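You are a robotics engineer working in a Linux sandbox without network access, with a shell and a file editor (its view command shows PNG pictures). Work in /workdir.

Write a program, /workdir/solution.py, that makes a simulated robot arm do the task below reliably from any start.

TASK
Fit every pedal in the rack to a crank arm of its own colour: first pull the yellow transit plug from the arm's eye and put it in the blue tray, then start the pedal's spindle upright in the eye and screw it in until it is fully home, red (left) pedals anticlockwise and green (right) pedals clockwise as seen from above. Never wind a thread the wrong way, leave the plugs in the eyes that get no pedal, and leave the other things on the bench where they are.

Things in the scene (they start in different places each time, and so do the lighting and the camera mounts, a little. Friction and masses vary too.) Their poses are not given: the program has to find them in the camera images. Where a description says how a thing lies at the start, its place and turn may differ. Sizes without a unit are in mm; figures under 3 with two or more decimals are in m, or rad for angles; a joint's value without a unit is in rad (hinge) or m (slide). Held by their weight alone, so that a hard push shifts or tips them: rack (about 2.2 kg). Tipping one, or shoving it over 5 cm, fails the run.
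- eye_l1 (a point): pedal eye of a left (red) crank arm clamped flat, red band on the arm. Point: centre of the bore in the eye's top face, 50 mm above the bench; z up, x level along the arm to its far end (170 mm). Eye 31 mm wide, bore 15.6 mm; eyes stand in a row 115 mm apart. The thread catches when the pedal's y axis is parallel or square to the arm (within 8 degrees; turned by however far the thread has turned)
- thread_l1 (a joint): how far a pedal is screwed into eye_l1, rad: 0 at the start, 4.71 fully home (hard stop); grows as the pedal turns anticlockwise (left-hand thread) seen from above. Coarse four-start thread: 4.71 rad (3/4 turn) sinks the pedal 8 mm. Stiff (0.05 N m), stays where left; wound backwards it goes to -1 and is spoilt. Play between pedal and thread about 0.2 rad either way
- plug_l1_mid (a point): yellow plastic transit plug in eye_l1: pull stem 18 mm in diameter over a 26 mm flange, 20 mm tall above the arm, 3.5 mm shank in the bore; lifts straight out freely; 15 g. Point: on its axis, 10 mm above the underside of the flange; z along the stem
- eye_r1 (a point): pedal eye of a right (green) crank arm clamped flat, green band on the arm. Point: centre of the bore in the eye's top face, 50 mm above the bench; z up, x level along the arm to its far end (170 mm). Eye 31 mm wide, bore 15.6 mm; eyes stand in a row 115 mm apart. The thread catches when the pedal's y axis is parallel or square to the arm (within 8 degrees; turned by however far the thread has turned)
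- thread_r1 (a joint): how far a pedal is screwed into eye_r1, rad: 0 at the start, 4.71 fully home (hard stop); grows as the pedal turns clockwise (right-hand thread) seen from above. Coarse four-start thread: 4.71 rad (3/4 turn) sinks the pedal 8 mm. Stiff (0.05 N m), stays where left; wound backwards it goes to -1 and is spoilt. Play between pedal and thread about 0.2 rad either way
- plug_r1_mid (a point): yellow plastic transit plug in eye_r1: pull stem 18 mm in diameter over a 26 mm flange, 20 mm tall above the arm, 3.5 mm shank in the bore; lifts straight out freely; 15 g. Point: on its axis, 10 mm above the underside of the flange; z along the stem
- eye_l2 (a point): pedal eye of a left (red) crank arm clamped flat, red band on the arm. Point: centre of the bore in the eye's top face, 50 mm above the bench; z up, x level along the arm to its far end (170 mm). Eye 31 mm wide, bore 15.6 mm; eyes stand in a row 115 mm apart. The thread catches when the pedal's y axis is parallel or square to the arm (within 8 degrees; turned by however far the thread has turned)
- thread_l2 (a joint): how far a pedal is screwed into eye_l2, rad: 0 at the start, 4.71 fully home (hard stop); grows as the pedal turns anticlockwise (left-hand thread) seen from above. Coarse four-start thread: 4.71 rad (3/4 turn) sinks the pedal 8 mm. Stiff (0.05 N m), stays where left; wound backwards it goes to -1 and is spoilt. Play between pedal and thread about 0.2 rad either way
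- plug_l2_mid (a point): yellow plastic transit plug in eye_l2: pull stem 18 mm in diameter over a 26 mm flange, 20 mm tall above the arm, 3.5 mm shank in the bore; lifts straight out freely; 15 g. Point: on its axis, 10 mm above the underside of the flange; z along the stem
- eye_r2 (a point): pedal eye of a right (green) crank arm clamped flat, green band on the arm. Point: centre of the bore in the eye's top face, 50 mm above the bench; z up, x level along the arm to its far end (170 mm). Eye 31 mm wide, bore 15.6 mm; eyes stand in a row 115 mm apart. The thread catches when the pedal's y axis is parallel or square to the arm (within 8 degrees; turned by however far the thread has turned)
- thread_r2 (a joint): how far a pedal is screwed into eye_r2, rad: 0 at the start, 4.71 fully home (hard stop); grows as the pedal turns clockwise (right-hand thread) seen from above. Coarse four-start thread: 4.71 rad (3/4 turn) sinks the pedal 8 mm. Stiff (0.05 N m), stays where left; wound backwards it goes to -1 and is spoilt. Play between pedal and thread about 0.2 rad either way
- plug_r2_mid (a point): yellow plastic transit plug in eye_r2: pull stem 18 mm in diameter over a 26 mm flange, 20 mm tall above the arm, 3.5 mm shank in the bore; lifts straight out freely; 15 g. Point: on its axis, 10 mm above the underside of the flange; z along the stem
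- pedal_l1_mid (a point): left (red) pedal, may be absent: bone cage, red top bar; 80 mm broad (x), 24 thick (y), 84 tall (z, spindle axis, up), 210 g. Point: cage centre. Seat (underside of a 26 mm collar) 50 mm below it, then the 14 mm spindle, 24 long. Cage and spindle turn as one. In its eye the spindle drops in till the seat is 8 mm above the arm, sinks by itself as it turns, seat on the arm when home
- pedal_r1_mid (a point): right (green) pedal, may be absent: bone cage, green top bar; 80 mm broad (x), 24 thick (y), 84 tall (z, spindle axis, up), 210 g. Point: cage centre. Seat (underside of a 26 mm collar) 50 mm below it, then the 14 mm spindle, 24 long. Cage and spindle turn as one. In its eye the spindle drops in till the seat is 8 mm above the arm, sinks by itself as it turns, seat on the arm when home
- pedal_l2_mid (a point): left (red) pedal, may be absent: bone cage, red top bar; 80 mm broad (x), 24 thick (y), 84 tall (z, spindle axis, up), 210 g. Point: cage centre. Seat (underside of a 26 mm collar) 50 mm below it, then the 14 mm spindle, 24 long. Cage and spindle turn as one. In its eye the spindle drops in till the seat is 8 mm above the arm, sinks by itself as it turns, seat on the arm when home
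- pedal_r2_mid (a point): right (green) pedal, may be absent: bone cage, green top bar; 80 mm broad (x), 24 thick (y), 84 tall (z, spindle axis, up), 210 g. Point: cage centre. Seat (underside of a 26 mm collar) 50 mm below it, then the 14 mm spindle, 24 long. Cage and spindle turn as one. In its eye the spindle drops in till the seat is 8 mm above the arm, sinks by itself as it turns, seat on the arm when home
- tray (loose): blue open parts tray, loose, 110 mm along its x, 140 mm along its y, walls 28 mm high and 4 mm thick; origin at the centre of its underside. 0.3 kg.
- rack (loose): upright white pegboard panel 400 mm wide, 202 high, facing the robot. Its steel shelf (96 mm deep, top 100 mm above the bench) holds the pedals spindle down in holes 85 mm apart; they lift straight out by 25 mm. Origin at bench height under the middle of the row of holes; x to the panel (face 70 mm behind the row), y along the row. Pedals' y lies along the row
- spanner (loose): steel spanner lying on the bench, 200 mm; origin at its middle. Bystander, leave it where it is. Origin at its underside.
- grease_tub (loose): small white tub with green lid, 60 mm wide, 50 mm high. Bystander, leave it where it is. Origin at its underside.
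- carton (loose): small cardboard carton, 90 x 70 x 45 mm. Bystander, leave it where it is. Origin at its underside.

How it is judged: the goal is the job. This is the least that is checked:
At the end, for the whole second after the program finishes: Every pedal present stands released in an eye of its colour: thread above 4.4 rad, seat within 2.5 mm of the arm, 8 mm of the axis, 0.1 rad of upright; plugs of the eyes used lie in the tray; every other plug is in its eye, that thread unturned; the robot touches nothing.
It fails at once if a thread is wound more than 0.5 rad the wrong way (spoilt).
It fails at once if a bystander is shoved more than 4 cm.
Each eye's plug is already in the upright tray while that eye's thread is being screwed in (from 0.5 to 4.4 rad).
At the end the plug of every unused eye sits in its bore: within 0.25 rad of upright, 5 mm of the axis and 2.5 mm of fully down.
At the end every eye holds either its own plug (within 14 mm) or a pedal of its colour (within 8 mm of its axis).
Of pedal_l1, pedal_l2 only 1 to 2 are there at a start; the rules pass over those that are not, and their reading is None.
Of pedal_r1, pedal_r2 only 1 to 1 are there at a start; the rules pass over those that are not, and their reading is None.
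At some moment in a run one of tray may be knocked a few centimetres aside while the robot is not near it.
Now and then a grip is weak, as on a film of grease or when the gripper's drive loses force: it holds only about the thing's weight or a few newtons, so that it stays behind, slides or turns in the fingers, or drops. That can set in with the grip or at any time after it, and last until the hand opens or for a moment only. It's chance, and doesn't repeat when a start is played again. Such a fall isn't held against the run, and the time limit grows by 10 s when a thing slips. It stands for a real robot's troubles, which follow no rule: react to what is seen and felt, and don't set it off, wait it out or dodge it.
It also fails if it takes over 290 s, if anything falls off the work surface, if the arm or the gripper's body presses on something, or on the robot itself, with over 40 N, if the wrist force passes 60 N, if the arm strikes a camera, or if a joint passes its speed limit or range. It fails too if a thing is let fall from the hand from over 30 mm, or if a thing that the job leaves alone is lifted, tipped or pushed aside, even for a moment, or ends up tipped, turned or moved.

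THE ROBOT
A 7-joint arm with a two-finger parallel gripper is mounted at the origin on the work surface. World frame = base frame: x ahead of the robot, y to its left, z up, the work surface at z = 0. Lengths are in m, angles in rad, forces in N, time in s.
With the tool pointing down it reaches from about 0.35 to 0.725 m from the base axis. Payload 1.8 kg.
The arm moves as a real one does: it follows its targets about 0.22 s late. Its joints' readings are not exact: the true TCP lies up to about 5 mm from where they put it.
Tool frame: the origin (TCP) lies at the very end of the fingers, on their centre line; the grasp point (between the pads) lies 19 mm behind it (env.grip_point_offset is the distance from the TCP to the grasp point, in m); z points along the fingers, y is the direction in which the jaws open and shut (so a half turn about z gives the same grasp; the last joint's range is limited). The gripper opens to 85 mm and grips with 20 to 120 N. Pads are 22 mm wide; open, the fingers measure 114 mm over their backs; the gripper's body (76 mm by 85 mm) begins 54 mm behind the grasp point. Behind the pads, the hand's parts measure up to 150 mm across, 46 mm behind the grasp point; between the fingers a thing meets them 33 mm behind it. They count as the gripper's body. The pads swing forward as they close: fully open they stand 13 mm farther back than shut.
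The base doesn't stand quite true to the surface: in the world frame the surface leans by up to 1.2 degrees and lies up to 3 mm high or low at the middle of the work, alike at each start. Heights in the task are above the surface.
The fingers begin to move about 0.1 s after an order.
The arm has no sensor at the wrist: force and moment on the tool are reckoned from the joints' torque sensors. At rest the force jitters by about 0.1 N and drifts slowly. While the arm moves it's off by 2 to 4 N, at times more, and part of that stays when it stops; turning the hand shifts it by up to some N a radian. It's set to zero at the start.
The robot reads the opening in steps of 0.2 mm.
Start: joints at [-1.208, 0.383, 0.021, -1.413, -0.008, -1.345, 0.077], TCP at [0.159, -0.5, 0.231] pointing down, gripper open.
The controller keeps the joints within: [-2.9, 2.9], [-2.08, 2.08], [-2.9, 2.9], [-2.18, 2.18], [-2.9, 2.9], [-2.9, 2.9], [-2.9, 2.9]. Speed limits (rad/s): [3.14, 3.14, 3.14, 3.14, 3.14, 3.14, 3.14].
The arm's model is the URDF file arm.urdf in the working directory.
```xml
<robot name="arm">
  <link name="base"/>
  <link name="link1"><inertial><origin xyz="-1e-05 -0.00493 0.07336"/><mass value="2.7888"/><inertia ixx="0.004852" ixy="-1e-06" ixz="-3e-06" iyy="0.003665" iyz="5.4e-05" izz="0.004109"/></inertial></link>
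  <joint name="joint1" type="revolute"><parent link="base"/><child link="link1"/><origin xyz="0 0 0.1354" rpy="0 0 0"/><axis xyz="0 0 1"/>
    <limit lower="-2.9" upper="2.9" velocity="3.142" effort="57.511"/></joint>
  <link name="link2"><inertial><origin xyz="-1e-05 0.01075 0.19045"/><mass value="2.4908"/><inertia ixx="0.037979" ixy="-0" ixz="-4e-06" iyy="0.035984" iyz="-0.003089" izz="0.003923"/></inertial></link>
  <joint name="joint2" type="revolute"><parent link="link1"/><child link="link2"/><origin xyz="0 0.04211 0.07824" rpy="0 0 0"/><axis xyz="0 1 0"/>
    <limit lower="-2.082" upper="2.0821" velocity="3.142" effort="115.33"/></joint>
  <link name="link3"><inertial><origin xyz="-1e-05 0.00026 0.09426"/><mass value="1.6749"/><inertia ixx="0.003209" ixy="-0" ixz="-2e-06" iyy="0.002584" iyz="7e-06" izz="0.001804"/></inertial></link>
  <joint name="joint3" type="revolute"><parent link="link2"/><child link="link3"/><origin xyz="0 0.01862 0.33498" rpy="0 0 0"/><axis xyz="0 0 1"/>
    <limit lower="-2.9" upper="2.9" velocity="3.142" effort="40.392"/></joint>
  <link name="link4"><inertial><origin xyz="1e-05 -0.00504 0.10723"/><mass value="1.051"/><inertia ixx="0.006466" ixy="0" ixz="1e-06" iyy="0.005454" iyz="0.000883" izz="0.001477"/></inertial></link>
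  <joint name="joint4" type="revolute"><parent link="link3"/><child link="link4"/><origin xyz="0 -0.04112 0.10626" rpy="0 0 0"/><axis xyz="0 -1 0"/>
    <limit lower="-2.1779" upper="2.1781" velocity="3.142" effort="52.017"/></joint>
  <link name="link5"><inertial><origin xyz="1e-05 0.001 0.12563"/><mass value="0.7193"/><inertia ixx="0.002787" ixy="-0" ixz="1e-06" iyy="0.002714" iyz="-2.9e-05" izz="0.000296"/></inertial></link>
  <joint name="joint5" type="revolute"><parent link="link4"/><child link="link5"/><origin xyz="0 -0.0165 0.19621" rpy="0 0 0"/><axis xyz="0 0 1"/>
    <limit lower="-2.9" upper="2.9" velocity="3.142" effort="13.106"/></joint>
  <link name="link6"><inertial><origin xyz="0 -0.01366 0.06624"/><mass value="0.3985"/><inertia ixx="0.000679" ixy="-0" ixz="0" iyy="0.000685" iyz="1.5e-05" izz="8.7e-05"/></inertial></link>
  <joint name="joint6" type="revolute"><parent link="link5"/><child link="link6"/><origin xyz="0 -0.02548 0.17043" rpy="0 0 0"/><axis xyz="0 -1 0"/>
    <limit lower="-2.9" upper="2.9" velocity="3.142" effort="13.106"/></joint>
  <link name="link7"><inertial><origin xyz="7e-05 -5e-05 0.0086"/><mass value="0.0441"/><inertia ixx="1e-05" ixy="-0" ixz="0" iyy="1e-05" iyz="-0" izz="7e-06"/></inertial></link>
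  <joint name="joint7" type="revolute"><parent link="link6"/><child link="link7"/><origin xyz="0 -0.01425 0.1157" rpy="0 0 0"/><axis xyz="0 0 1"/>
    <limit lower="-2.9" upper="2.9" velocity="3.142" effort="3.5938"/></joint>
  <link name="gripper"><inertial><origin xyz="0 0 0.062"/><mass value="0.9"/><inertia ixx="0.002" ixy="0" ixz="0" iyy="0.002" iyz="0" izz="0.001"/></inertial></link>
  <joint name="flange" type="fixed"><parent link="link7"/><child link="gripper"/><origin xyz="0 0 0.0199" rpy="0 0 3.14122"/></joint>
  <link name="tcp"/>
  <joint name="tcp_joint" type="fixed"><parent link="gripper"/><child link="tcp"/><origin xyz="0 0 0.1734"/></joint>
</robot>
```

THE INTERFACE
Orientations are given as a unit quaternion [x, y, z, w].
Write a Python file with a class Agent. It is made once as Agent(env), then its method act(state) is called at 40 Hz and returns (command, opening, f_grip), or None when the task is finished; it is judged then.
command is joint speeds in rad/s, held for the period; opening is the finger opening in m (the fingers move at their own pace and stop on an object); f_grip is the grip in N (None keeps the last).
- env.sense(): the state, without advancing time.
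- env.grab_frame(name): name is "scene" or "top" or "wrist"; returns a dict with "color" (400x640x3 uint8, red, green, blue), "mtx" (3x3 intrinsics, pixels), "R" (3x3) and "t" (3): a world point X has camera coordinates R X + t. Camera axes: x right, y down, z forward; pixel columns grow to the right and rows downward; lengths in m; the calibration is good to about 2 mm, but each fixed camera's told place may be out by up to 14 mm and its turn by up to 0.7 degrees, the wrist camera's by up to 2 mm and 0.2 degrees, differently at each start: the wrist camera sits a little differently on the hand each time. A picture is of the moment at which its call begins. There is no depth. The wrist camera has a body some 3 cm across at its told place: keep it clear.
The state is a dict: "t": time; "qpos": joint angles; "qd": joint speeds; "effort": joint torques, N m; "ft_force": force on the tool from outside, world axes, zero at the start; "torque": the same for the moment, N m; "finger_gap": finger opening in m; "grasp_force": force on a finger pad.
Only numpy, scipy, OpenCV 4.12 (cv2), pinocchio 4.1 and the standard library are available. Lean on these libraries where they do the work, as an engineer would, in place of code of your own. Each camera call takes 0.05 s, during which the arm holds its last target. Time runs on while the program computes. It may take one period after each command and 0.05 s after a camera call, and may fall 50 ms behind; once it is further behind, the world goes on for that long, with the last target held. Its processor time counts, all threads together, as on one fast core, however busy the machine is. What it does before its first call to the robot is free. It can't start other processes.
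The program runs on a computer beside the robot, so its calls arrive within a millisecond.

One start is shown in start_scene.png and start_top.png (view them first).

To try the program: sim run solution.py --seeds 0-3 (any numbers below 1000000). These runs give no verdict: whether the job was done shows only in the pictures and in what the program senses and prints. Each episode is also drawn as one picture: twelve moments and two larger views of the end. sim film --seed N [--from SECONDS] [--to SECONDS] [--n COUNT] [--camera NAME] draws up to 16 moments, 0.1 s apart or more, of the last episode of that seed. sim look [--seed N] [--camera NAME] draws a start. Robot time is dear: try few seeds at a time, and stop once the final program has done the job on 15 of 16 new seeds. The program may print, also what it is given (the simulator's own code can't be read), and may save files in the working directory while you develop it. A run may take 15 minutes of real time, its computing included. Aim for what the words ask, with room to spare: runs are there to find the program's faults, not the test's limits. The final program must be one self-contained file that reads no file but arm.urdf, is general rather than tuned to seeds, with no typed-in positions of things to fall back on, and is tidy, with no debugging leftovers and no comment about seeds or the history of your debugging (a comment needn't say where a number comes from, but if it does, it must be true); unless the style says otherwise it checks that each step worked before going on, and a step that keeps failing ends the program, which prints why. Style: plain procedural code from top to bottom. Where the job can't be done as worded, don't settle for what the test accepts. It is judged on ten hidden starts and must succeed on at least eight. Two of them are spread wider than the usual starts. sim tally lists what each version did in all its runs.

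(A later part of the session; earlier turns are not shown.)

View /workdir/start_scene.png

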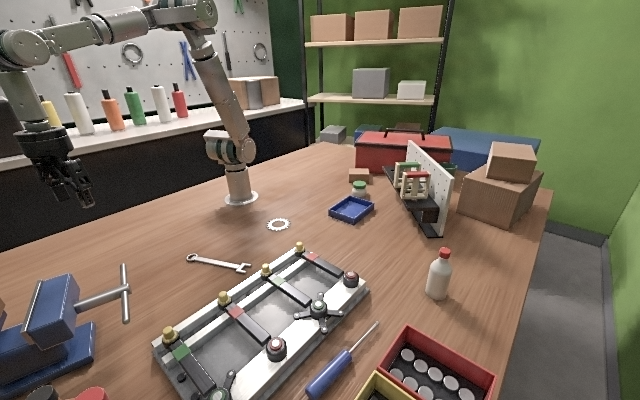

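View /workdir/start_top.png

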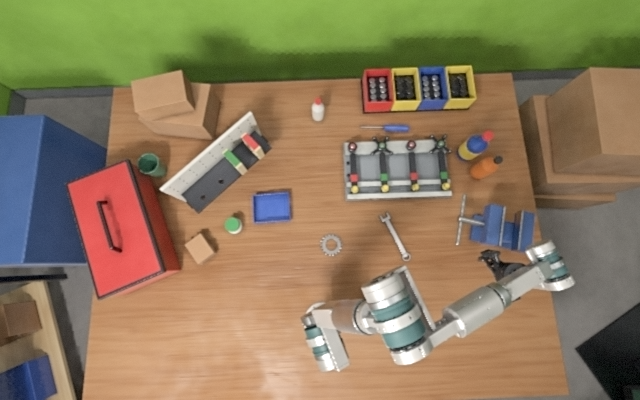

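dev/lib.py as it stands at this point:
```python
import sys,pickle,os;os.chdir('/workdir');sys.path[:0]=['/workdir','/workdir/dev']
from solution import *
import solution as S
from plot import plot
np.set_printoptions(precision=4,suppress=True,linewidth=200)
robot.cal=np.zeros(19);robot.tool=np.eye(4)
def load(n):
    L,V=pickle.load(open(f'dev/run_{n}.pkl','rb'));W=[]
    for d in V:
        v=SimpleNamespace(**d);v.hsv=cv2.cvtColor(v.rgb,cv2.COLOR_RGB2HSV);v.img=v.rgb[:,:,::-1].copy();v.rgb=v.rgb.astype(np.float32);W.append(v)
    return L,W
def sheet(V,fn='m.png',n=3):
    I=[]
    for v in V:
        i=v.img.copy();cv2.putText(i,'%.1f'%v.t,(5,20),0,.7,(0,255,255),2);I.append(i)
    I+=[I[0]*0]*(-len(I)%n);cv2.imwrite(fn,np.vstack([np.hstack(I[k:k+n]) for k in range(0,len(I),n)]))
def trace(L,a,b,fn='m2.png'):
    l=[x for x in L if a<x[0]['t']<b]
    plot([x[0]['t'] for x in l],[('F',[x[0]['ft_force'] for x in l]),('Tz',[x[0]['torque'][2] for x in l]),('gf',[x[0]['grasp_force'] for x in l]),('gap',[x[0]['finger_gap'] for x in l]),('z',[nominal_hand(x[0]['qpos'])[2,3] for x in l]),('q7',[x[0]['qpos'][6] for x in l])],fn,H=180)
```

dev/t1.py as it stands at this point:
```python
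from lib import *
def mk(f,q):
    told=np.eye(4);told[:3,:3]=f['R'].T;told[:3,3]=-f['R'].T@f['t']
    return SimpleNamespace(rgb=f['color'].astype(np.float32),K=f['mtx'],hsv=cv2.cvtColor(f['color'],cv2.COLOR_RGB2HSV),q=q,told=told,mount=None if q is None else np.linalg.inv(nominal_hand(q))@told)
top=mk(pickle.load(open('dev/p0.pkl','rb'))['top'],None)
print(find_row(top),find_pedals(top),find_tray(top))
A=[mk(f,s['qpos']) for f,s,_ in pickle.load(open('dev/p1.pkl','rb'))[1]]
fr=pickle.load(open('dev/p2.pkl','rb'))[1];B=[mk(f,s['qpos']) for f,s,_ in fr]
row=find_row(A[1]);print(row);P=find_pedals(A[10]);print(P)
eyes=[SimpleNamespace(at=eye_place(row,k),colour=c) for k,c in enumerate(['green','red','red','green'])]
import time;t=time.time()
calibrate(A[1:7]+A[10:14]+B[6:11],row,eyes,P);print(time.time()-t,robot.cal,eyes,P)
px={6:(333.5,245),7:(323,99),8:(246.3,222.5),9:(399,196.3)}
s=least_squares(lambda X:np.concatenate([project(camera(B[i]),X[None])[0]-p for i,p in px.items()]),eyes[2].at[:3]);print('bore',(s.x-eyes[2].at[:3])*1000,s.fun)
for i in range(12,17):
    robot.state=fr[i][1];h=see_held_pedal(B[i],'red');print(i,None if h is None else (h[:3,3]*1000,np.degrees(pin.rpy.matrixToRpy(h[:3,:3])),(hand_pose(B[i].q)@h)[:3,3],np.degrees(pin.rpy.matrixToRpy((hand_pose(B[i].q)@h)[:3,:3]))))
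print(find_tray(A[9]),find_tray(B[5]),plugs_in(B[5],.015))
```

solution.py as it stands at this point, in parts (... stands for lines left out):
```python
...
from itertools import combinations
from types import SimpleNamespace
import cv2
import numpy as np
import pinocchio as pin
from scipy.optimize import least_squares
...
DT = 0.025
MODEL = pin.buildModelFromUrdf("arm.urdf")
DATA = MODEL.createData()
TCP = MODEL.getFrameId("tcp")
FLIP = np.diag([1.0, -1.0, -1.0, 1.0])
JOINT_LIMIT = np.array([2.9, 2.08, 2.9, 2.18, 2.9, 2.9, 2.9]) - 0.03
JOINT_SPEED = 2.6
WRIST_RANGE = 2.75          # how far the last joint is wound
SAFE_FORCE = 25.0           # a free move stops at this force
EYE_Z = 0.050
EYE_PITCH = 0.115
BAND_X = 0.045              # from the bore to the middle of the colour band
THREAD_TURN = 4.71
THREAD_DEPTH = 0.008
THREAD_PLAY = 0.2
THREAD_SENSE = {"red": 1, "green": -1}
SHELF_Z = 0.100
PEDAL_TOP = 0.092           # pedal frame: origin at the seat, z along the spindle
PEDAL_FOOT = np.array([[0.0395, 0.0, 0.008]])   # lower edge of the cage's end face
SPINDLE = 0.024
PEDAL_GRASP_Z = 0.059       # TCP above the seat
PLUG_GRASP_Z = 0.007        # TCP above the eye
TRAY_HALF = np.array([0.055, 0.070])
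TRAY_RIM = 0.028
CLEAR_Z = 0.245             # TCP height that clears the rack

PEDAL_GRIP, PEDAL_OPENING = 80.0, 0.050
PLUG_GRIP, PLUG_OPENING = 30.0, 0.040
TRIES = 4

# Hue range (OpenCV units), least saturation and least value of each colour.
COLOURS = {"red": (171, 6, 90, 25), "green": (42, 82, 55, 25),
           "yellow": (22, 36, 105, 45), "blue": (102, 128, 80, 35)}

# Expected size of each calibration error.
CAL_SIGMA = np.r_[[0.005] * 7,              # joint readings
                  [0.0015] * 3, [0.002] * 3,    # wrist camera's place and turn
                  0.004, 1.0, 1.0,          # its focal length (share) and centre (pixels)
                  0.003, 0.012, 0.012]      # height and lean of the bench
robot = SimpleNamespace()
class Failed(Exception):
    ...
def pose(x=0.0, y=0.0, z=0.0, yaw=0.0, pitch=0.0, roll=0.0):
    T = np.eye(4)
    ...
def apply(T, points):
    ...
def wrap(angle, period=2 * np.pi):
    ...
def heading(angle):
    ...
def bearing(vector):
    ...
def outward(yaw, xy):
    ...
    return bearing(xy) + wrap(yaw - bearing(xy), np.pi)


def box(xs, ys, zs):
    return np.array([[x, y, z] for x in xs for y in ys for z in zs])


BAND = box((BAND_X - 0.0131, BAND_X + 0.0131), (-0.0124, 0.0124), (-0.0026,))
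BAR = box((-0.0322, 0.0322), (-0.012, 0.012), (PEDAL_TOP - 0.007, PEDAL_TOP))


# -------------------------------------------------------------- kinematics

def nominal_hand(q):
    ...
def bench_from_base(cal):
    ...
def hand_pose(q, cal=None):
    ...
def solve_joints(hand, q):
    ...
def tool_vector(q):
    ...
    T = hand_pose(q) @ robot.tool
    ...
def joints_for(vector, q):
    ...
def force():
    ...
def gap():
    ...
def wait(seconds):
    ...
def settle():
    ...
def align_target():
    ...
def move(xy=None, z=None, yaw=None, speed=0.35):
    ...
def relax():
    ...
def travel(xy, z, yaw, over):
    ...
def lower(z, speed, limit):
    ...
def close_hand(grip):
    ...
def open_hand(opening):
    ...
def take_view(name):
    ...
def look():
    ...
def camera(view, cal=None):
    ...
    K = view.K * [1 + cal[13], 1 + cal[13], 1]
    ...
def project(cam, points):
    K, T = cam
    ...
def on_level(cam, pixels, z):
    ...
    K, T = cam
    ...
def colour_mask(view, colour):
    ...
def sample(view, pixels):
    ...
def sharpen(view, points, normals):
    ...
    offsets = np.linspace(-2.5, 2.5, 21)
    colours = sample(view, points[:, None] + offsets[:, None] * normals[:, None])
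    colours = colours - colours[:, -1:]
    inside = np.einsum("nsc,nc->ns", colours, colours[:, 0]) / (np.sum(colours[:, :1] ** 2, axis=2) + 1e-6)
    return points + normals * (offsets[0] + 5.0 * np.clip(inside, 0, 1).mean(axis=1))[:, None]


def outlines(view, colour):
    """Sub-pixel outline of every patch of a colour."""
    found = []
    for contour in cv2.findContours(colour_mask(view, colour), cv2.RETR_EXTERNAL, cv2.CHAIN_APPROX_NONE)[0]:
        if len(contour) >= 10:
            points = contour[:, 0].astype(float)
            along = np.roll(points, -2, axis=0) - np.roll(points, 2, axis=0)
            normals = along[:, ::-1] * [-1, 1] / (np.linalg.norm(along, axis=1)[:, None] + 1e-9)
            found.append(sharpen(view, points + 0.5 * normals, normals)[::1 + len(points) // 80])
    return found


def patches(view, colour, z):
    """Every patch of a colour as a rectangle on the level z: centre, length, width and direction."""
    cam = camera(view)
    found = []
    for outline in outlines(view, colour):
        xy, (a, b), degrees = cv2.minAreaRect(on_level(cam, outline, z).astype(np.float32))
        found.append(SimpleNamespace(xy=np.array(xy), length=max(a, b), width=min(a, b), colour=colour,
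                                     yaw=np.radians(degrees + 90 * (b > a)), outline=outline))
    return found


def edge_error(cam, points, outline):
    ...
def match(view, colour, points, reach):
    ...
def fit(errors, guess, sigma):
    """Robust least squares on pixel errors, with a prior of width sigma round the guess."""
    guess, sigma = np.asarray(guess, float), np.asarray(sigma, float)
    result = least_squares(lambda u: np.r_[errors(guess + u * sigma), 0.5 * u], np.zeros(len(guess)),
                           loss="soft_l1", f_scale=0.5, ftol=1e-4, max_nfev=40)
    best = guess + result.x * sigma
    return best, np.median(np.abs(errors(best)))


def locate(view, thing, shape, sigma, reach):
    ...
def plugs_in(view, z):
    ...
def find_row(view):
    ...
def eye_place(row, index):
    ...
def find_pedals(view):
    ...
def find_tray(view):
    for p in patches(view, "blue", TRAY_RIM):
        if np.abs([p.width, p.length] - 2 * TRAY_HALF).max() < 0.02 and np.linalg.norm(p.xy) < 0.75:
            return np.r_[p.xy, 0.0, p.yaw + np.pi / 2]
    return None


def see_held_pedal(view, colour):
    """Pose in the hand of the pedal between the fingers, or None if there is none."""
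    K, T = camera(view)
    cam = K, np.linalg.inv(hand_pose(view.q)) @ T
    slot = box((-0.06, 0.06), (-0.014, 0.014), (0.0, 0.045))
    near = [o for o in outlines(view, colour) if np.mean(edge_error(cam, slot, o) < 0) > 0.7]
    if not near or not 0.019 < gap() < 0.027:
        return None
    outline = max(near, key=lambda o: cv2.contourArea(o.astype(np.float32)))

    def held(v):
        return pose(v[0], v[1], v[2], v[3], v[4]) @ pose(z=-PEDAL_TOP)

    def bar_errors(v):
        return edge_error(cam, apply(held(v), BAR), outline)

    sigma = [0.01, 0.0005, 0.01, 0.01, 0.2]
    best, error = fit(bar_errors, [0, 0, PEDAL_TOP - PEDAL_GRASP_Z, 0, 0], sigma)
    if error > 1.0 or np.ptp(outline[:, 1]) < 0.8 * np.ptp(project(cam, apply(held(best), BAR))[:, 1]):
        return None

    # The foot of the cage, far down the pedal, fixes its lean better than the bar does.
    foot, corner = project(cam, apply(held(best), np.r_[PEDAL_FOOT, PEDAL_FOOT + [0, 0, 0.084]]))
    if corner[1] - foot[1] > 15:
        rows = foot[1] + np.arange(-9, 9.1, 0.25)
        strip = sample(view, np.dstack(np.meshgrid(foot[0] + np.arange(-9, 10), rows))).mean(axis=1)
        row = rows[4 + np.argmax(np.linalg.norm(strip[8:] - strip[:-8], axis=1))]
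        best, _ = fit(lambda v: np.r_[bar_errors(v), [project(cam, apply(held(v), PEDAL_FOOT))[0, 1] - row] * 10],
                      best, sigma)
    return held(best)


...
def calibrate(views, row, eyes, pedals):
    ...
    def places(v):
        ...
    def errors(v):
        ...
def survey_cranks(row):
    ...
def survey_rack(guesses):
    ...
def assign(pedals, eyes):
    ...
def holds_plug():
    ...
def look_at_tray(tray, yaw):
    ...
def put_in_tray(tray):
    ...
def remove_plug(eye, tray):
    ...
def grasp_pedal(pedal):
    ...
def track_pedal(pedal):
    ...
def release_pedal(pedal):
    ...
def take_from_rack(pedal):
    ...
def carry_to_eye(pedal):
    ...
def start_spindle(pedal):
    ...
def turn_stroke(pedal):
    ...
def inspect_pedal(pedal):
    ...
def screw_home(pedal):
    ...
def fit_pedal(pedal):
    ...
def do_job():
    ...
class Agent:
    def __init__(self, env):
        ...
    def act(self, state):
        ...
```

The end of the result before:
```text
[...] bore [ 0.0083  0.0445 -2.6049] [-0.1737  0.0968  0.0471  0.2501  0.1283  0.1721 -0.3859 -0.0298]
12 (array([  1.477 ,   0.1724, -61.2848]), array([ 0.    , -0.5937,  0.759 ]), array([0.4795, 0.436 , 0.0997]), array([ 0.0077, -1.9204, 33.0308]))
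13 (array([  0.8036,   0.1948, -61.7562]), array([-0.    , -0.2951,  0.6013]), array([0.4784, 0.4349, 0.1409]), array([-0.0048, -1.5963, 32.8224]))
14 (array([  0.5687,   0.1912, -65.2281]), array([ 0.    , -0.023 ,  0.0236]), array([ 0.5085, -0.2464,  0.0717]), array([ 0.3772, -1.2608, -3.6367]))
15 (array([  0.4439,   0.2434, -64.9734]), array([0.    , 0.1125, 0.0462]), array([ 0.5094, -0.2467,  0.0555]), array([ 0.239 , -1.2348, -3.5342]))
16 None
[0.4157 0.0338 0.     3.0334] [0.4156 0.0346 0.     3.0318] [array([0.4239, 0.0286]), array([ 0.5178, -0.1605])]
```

```bash
cd /workdir; sed -i 's/(-0.0124, 0.0124), (-0.0026,))/(-0.0124, 0.0124), (0.0,))/' solution.py
cat > dev/t2.py <<'E'
exec(open('dev/t1.py').read().split("import time")[0])
for c,z in(('yellow',.058),('blue',.028)):
    for p in patches(top,c,z): print(c,p.xy,round(p.length,3),round(p.width,3))
V=A[1:7]+A[9:14]+B[6:11]+[B[5]]
calibrate(V,row,eyes,P)
a=np.linspace(0,2*np.pi,20,endpoint=False)
ring=lambda x,r,z:np.c_[x+r*np.cos(a),r*np.sin(a),z+0*a]
g0=np.array([.0131,.0124,.0322,.012,.007,.17,.0115,.015,.003,0,0,0])
def bodies(v):
    g=v[31:];E=[eye_place(v[19:22],k) for k in range(4)]
    return [apply(pose(*e),box((.045-g[0],.045+g[0]),(-g[1],g[1]),(0,))) for e in E]+[apply(pose(*e),np.r_[ring(g[5],g[6],g[7]),ring(g[5],g[6],g[7]-g[8])]) for e in E]+[apply(pose(x,y,.1,w),box((-g[2],g[2]),(-g[3],g[3]),(.092-g[4],.092))) for x,y,w in v[22:28].reshape(2,3)]+[apply(pose(v[28],v[29],0,v[30]),box((-.055,.055),(-.07,.07),(0,.028)))]
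cols=[e.colour for e in eyes]*2+[p.colour for p in P]+['blue']
row=np.r_[np.mean([e.at[:2] for e in eyes],0),eyes[0].at[3]]
v0=np.r_[robot.cal,row,P[0].at[[0,1,3]],P[1].at[[0,1,3]],.4156,.034,3.032,g0]
Sg=[(i,k,match(v,cols[k],b,.012)) for i,v in enumerate(V) for k,b in enumerate(bodies(v0))];Sg=[s for s in Sg if s[2] is not None]
def err(v,l=False):
    c=[camera(w,v[:19]) for w in V];b=bodies(v);r=[edge_error(c[i],b[k],o)-v[40] for i,k,o in Sg]
    return r if l else np.concatenate(r)
v0[:19]=0
best,e=fit(err,v0,np.r_[CAL_SIGMA,[.03,.03,.2]*4,.002,.002,.002,.002,.003,.002,.002,.01,.002,.3,1,1])
print(e,best[:19],best[31:]*1000,sep='\n')
for (i,k,o),r in zip(Sg,err(best,True)): print(i,k,cols[k],'%.2f %.2f'%(np.median(r),np.median(abs(r))),(np.c_[o-o.mean(0)].T@r/np.abs(o-o.mean(0)).sum(0)).round(2))
z=lambda v,x,y,w,h:cv2.resize(v.rgb[y:y+h,x:x+w,::-1].astype(np.uint8),(600,600),interpolation=cv2.INTER_NEAREST)
cv2.imwrite('m.png',np.hstack([z(B[8],470,0,100,100),z(B[8],440,170,100,100),z(A[3],560,160,80,100)]))
print(top.hsv[183:190,349:356].transpose(2,0,1))
E
python3 dev/t2.py
```

View /workdir/m.png

```text
None [namespace(colour='red', at=array([0.4979, 0.4342, 0.1   , 0.4584])), namespace(colour='green', at=array([0.5418, 0.359 , 0.1   , 0.6203]))] [ 0.337  -0.6363  0.      4.4426]
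[ 0.5048 -0.3066 -0.0573]
[namespace(colour='red', at=array([0.4837, 0.433 , 0.1   , 0.579 ])), namespace(colour='green', at=array([0.5296, 0.3644, 0.1   , 0.5851]))]
yellow [ 0.606  -0.5747] 0.065 0.044
yellow [ 0.8851 -0.3773] 0.193 0.11
yellow [ 0.8845 -0.5892] 0.188 0.125
blue [-0.1445  1.0302] 0.137 0.133
blue [ 0.2867 -0.7178] 0.1 0.06
blue [ 0.2992 -0.7807] 0.145 0.045
blue [ 0.337  -0.6363] 0.152 0.108
blue [0.4238 0.0322] 0.138 0.11
blue [ 0.6504 -0.6368] 0.076 0.069
blue [ 0.7518 -0.3481] 0.087 0.023
blue [0.5733 1.0186] 0.657 0.406
blue [ 0.901  -0.4962] 0.191 0.114
calibrated on 36 sightings, median error 0.34 px
0.33595684160494727
[ 0.0001  0.0184 -0.0016  0.0025  0.0016  0.0074  0.0012 -0.0019  0.0023 -0.0121  0.0011  0.0027  0.002  -0.0006 -0.191  -1.6644  0.0006  0.0008  0.0037]
[  13.2688   12.6098   32.6484   11.8377    8.9444  169.9614   11.1213    8.9668    4.5403 -118.6653    0.        0.    ]
0 0 green -0.05 0.16 [-0.03 -0.02]
0 1 red -0.06 0.14 [-0.06  0.16]
0 2 red 0.14 0.23 [0.02 0.03]
0 3 green -0.09 0.21 [ 0.31 -0.06]
1 1 red 0.21 0.26 [-0.09  0.03]
1 2 red -0.09 0.26 [-0.08  0.19]
1 3 green -0.14 0.37 [-0.19 -0.11]
2 1 red 0.46 0.49 [ 0.02 -0.1 ]
2 2 red 0.09 0.22 [0.07 0.03]
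3 1 red -0.11 0.30 [ 0.09 -0.29]
3 2 red -0.02 0.16 [ 0.1  -0.19]
4 1 red 0.01 0.18 [-0.   -0.04]
4 2 red -0.12 0.38 [0.01 0.23]
5 1 red 0.24 0.29 [-0.03  0.02]
5 2 red -0.06 0.21 [-0.06  0.02]
5 3 green -0.21 0.41 [-0.14 -0.18]
6 10 blue -0.42 0.44 [ 0.11 -0.68]
7 3 green 0.54 0.54 [0.43 0.14]
7 8 red 0.16 0.27 [ 0.01 -0.08]
7 9 green 0.10 0.35 [-0.03 -0.25]
8 8 red 0.11 0.58 [0.43 0.58]
8 9 green -0.30 0.72 [0.63 0.34]
9 8 red 0.09 0.47 [ 0.3  -0.38]
9 9 green 0.14 0.40 [ 0.21 -0.4 ]
10 8 red -0.04 0.38 [0.69 0.98]
10 9 green 0.16 0.52 [0.56 0.95]
11 1 red 0.26 0.37 [0.07 0.04]
11 2 red -0.04 0.31 [0.39 0.1 ]
11 3 green -0.53 0.60 [ 0.06 -0.4 ]
13 1 red 0.56 0.56 [-0.2  -0.05]
13 2 red 0.02 0.15 [-0.14 -0.  ]
13 3 green -0.26 0.32 [-0.28 -0.08]
13 6 red 0.16 0.33 [0.08 0.31]
13 7 green -0.14 0.26 [-0.03 -0.02]
14 1 red -0.24 0.28 [0.04 0.06]
14 2 red -0.05 0.14 [ 0.05 -0.19]
14 3 green 0.15 0.38 [0.02 0.08]
14 5 red -0.05 0.35 [-0.07 -0.2 ]
14 6 red 0.16 0.41 [-0.77  0.5 ]
15 8 red 0.15 0.36 [0.07 0.22]
15 9 green -0.53 0.75 [-0.63  0.02]
16 10 blue -1.10 1.33 [-0.06 -2.99]
[[[ 24  25  24  24  25  25  25]
  [ 24  24  24  24  24  24  24]
  [ 24  23  24  24  24  23  23]
  [ 21  22  22  22  22  23  22]
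  [ 19  20  20  21  20  20  18]
  [ 17  17  17  17  17  17  16]
  [ 15  15  15  16  15  14  14]]

 [[ 81  90  99 100  97  88  86]
  [ 80  82  88  88  84  82  88]
  [ 87  92  89  87  85  92  79]
  [ 53  61  64  61  55  50  40]
  [ 29  32  34  33  30  26  22]
  [ 24  24  24  24  23  20  19]
  [ 25  25  24  23  22  21  20]]

 [[202 221 220 214 198 176 131]
  [162 195 199 196 186 149 101]
  [109 127 140 143 129  97  81]
  [130 130 136 137 134 123 115]
  [186 182 181 179 177 176 177]
  [201 200 203 204 203 205 205]
  [205 206 209 209 210 209 213]]]
```

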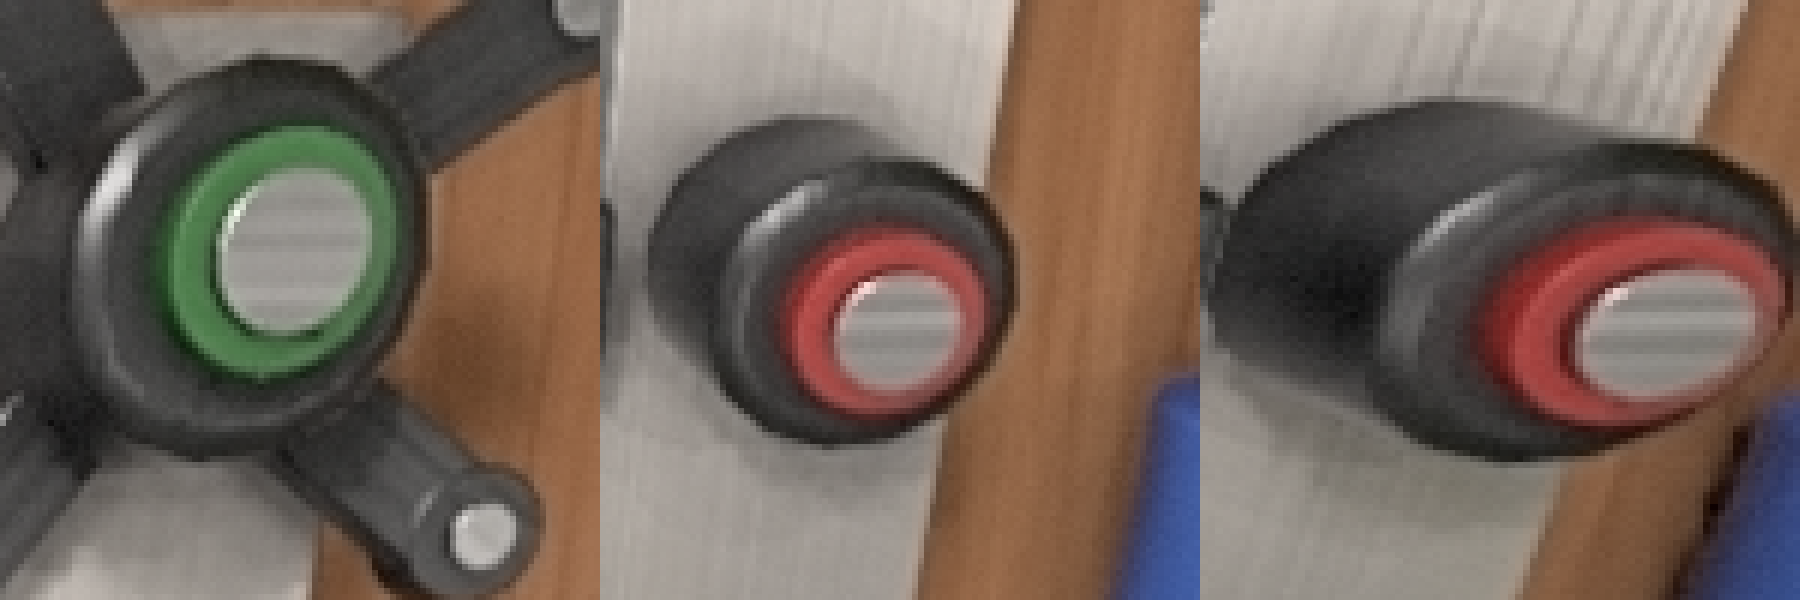

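```bash
cd /workdir; python3 - <<'E'
s=open('solution.py').read()
def rep(a,b):
    global s
    assert a in s,a
    s=s.replace(a,b)
rep('''    result = least_squares(lambda u: np.r_[errors(guess + u * sigma), 0.5 * u], np.zeros(len(guess)),
                           loss="soft_l1", f_scale=0.5, ftol=1e-4, max_nfev=40)
    best = guess + result.x * sigma
''','''
    def residuals(u):
        pixels = errors(guess + u * sigma)
        return np.r_[pixels / (1 + (pixels / 0.6) ** 2) ** 0.3, u]

    best = guess + sigma * least_squares(residuals, np.zeros(len(guess)), ftol=1e-4, max_nfev=50).x
''')
rep('"yellow": (22, 36, 105, 45)','"yellow": (23, 36, 70, 45)')
rep('''yaw=np.radians(degrees + 90 * (b > a)), outline=outline))''','''yaw=np.radians(degrees + 90 * (b > a)),
                                     fill=cv2.contourArea(level) / (a * b + 1e-12)))''')
rep('''        xy, (a, b), degrees = cv2.minAreaRect(on_level(cam, outline, z).astype(np.float32))
''','''        level = on_level(cam, outline, z).astype(np.float32)
        xy, (a, b), degrees = cv2.minAreaRect(level)
''')
rep('''    for p in patches(view, "blue", TRAY_RIM):
        if np.abs([p.width, p.length] - 2 * TRAY_HALF).max() < 0.02 and np.linalg.norm(p.xy) < 0.75:
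            return np.r_[p.xy, 0.0, p.yaw + np.pi / 2]
    return None
''','''    trays = [p for p in patches(view, "blue", TRAY_RIM)
             if np.abs([p.width, p.length] - 2 * TRAY_HALF).max() < 0.02 and np.linalg.norm(p.xy) < 0.75]
    if not trays:
        return None
    tray = max(trays, key=lambda p: p.fill)
    return np.r_[tray.xy, 0.0, tray.yaw + np.pi / 2]
''')
rep('''def outlines(view, colour):
    """Sub-pixel outline of every patch of a colour."""
    found = []
    for contour in cv2.findContours(colour_mask(view, colour), cv2.RETR_EXTERNAL, cv2.CHAIN_APPROX_NONE)[0]:
''','''def outlines(view, colour, window=None):
    """Sub-pixel outline of every patch of a colour, within a window of pixels if one is given."""
    mask = colour_mask(view, colour)
    if window is not None:
        mask &= cv2.fillConvexPoly(np.zeros_like(mask), cv2.convexHull(window.round().astype(np.int32)), 1)
    found = []
    for contour in cv2.findContours(mask, cv2.RETR_EXTERNAL, cv2.CHAIN_APPROX_NONE)[0]:
''')
rep('''    slot = box((-0.06, 0.06), (-0.014, 0.014), (0.0, 0.045))
    near = [o for o in outlines(view, colour) if np.mean(edge_error(cam, slot, o) < 0) > 0.7]
''','''    near = outlines(view, colour, project(cam, box((-0.06, 0.06), (-0.013, 0.013), (0.0, 0.038))))
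''')
open('solution.py','w').write(s)
s=open('dev/t2.py').read()
s=s.replace("A[9:14]+B[6:11]+[B[5]]","A[10:14]+B[6:11]").replace("cols=[","calibrate(V,row,eyes,P);print(robot.cal);cols=[").replace("if s[2] is not None]","if s[2] is not None and s[1]<10]")
s=s[:s.index("for (i,k,o),r")]
open('dev/t2.py','w').write(s)
E
python3 dev/t1.py; python3 dev/t2.py | tail -5
cat > dev/t3.py <<'E'
from lib import *
f=pickle.load(open('dev/p0.pkl','rb'))['top']
told=np.eye(4);told[:3,:3]=f['R'].T;told[:3,3]=-f['R'].T@f['t']
import glob
for n in [f'pics/look_{i}.png' for i in range(1,9)]+['start_top.png']:
    im=cv2.imread(n)[:,:,::-1].copy()
    v=SimpleNamespace(rgb=im.astype(np.float32),K=f['mtx'],hsv=cv2.cvtColor(im,cv2.COLOR_RGB2HSV),told=told,mount=None)
    print(n,find_row(v),find_tray(v),[(p.colour,p.at[[0,1,3]]) for p in find_pedals(v)])
    print('    ',[(round(p.length*1e3),round(p.width*1e3)) for p in patches(v,'yellow',.058) if p.length<.06],[(c,round(p.length*1e3),round(p.width*1e3),round(p.fill,2)) for c in('red','green') for p in patches(v,c,.192) if .04<p.length<.1 and p.xy[1]>0])
E
python3 dev/t3.py
```

```text
[ 0.5083 -0.3078 -0.0635] [namespace(colour='red', at=array([0.4979, 0.4342, 0.1   , 0.4584])), namespace(colour='green', at=array([0.5418, 0.359 , 0.1   , 0.6203]))] [0.4238 0.0322 0.     3.0177]
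[ 0.5059 -0.3057 -0.0634]
[namespace(colour='red', at=array([0.4837, 0.433 , 0.1   , 0.579 ])), namespace(colour='green', at=array([0.5296, 0.3644, 0.1   , 0.5851]))]
calibrated on 36 sightings, median error 0.31 px
0.4400665760040283 [-0.0002 -0.0017  0.001  -0.0043 -0.0003  0.003   0.0037 -0.0016 -0.0004 -0.0007  0.0013  0.0013  0.0015 -0.0015 -0.1656 -0.0661  0.0019 -0.0166  0.0043] [namespace(at=array([ 0.495 , -0.4769,  0.05  , -0.0601]), colour='green'), namespace(at=array([ 0.5019, -0.3621,  0.05  , -0.0601]), colour='red'), namespace(at=array([ 0.5089, -0.2473,  0.05  , -0.0601]), colour='red'), namespace(at=array([ 0.5158, -0.1325,  0.05  , -0.0601]), colour='green')] [namespace(colour='red', at=array([0.4783, 0.4364, 0.1   , 0.583 ])), namespace(colour='green', at=array([0.5252, 0.3659, 0.1   , 0.5857]))]
bore [0.0574 0.0348 0.1718] [-0.1837  0.067  -0.0301  0.3591  0.1929  0.2902 -0.4463 -0.0356]
12 (array([  1.5827,   0.0955, -60.8342]), array([-0.    , -0.6211,  0.7728]), array([0.4801, 0.4365, 0.1003]), array([-0.2428, -1.6049, 33.0429]))
13 (array([  0.768 ,   0.105 , -61.3619]), array([-0.    , -0.2516,  0.6237]), array([0.479 , 0.4355, 0.1414]), array([-0.2564, -1.2108, 32.8401]))
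14 (array([  0.571 ,   0.1747, -64.7432]), array([-0.    ,  0.0259,  0.0508]), array([ 0.5089, -0.2467,  0.0747]), array([ 0.325 , -0.9704, -3.6115]))
15 (array([  0.5265,   0.2349, -64.4531]), array([-0.    ,  0.1253,  0.0974]), array([ 0.5098, -0.247 ,  0.0585]), array([ 0.1862, -0.9801, -3.4846]))
16 (array([  1.3709,   0.0351, -64.1586]), array([-0.    , -0.3398,  0.3097]), array([ 0.5086, -0.2454,  0.0563]), array([-1.0988, -0.366 , 98.957 ]))
[0.4153 0.0338 0.     3.0318] [0.4148 0.0345 0.     3.0312] [array([0.4232, 0.0306]), array([ 0.5185, -0.1637])]
calibrated on 36 sightings, median error 0.30 px
[-0.0002 -0.0025  0.0016 -0.0053 -0.0002  0.0035  0.0039 -0.0017 -0.0005 -0.0008  0.0015  0.0018  0.0021 -0.0016 -0.1188 -0.3631  0.0015 -0.019   0.0044]
0.2823733314033754
[ 0.     -0.      0.0007 -0.004   0.0004  0.0042  0.0032 -0.0017 -0.0006 -0.0008  0.0013  0.0016  0.0013 -0.0024 -0.3348 -0.3359  0.0024 -0.0171  0.004 ]
[ 12.9408  12.274   32.4765  11.546    8.8611 169.9146  10.8293  12.1122   4.5691 354.577    0.       0.    ]
pics/look_1.png [ 0.5083 -0.3078 -0.0635] [0.4238 0.0322 0.     3.0177] [('red', array([0.4979, 0.4342, 0.4584])), ('green', array([0.5418, 0.359 , 0.6203]))]
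     [(36, 35), (45, 33), (35, 30), (38, 36), (30, 27)] [('red', 60, 31, 0.85), ('green', 48, 42, 0.81), ('green', 67, 36, 0.75), ('green', 62, 59, 0.79)]
pics/look_2.png [ 0.4904 -0.2536  0.0585] [0.4309 0.1179 0.     3.3514] [('red', array([0.5354, 0.314 , 0.7864])), ('green', array([0.6427, 0.1951, 0.6911]))]
     [(22, 21), (42, 25), (35, 28), (44, 26), (42, 18), (57, 43), (22, 11)] [('red', 63, 29, 0.85), ('green', 44, 43, 0.81), ('green', 82, 67, 0.63), ('green', 61, 36, 0.68)]
pics/look_3.png None [0.4632 0.0307 0.     2.9198] [('red', array([0.3896, 0.679 , 1.0875])), ('red', array([0.5087, 0.3267, 0.5967]))]
     [(49, 41), (27, 25)] [('red', 62, 21, 0.51), ('red', 47, 37, 0.71), ('red', 74, 30, 0.74), ('red', 74, 46, 0.68), ('green', 49, 42, 0.78), ('green', 62, 57, 0.73), ('green', 61, 39, 0.72)]
pics/look_4.png None [0.503  0.1224 0.     3.2312] [('red', array([0.6758, 0.0625, 0.2399])), ('green', array([0.6273, 0.2202, 0.304 ]))]
     [(49, 45)] [('red', 65, 33, 0.81), ('green', 48, 45, 0.79), ('green', 64, 26, 0.83), ('green', 59, 58, 0.79)]
pics/look_5.png None [0.4485 0.0669 0.     2.8873] [('red', array([0.5199, 0.184 , 0.5331]))]
     [(24, 10), (38, 9), (29, 10), (43, 7), (15, 8), (19, 9), (34, 9), (13, 10), (16, 11), (15, 11), (16, 12), (20, 11), (25, 9), (27, 12), (17, 11), (35, 10), (47, 12), (39, 14), (34, 12)] [('red', 67, 30, 0.84), ('green', 46, 44, 0.78), ('green', 69, 40, 0.66), ('green', 61, 60, 0.77)]
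pics/look_6.png [ 0.5298 -0.2707  0.0559] [0.4563 0.0821 0.     2.9827] [('red', array([0.514 , 0.3361, 0.4849])), ('red', array([0.5834, 0.1859, 0.4563]))]
     [(37, 23), (28, 21), (39, 24), (23, 23), (41, 30), (42, 32), (45, 40)] [('red', 60, 33, 0.82), ('red', 63, 30, 0.84), ('green', 50, 44, 0.79), ('green', 61, 60, 0.79), ('green', 61, 39, 0.75)]
pics/look_7.png None [0.4266 0.0691 0.     3.1765] [('red', array([0.5813, 0.1307, 0.5099])), ('green', array([0.6238, 0.0569, 0.7023]))]
     [(24, 21), (22, 20), (42, 13), (19, 13), (24, 15), (43, 18), (46, 33), (30, 5), (18, 6), (24, 6), (25, 8), (20, 6), (27, 7), (28, 7), (22, 9)] [('red', 66, 34, 0.84), ('green', 46, 43, 0.8), ('green', 66, 63, 0.75), ('green', 64, 31, 0.73), ('green', 44, 38, 0.51), ('green', 61, 56, 0.49), ('green', 56, 40, 0.55), ('green', 55, 41, 0.38)]
pics/look_8.png [ 0.4813 -0.2226 -0.1751] [0.4468 0.1558 0.     2.9756] [('red', array([0.5403, 0.3061, 0.604 ])), ('red', array([0.5855, 0.2379, 0.4851])), ('green', array([0.6285, 0.166 , 0.5486]))]
     [(39, 23), (41, 27), (40, 24), (33, 31), (50, 43), (20, 3)] [('red', 49, 18, 0.63), ('red', 63, 32, 0.85), ('red', 66, 34, 0.74), ('green', 49, 47, 0.79), ('green', 61, 26, 0.85), ('green', 59, 56, 0.8), ('green', 100, 17, 0.74), ('green', 56, 32, 0.4), ('green', 67, 22, 0.49)]
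start_top.png [ 0.4899 -0.3165  0.0136] [0.4393 0.1747 0.     3.1906] [('red', array([0.6379, 0.2234, 0.7378])), ('green', array([0.5824, 0.2855, 0.7147]))]
     [(38, 23), (36, 31), (43, 26), (40, 34), (46, 40), (30, 12), (29, 5)] [('red', 65, 34, 0.86), ('green', 49, 45, 0.78), ('green', 63, 62, 0.76), ('green', 63, 30, 0.88), ('green', 68, 63, 0.67), ('green', 42, 23, 0.6), ('green', 48, 48, 0.57), ('green', 69, 49, 0.47)]
```

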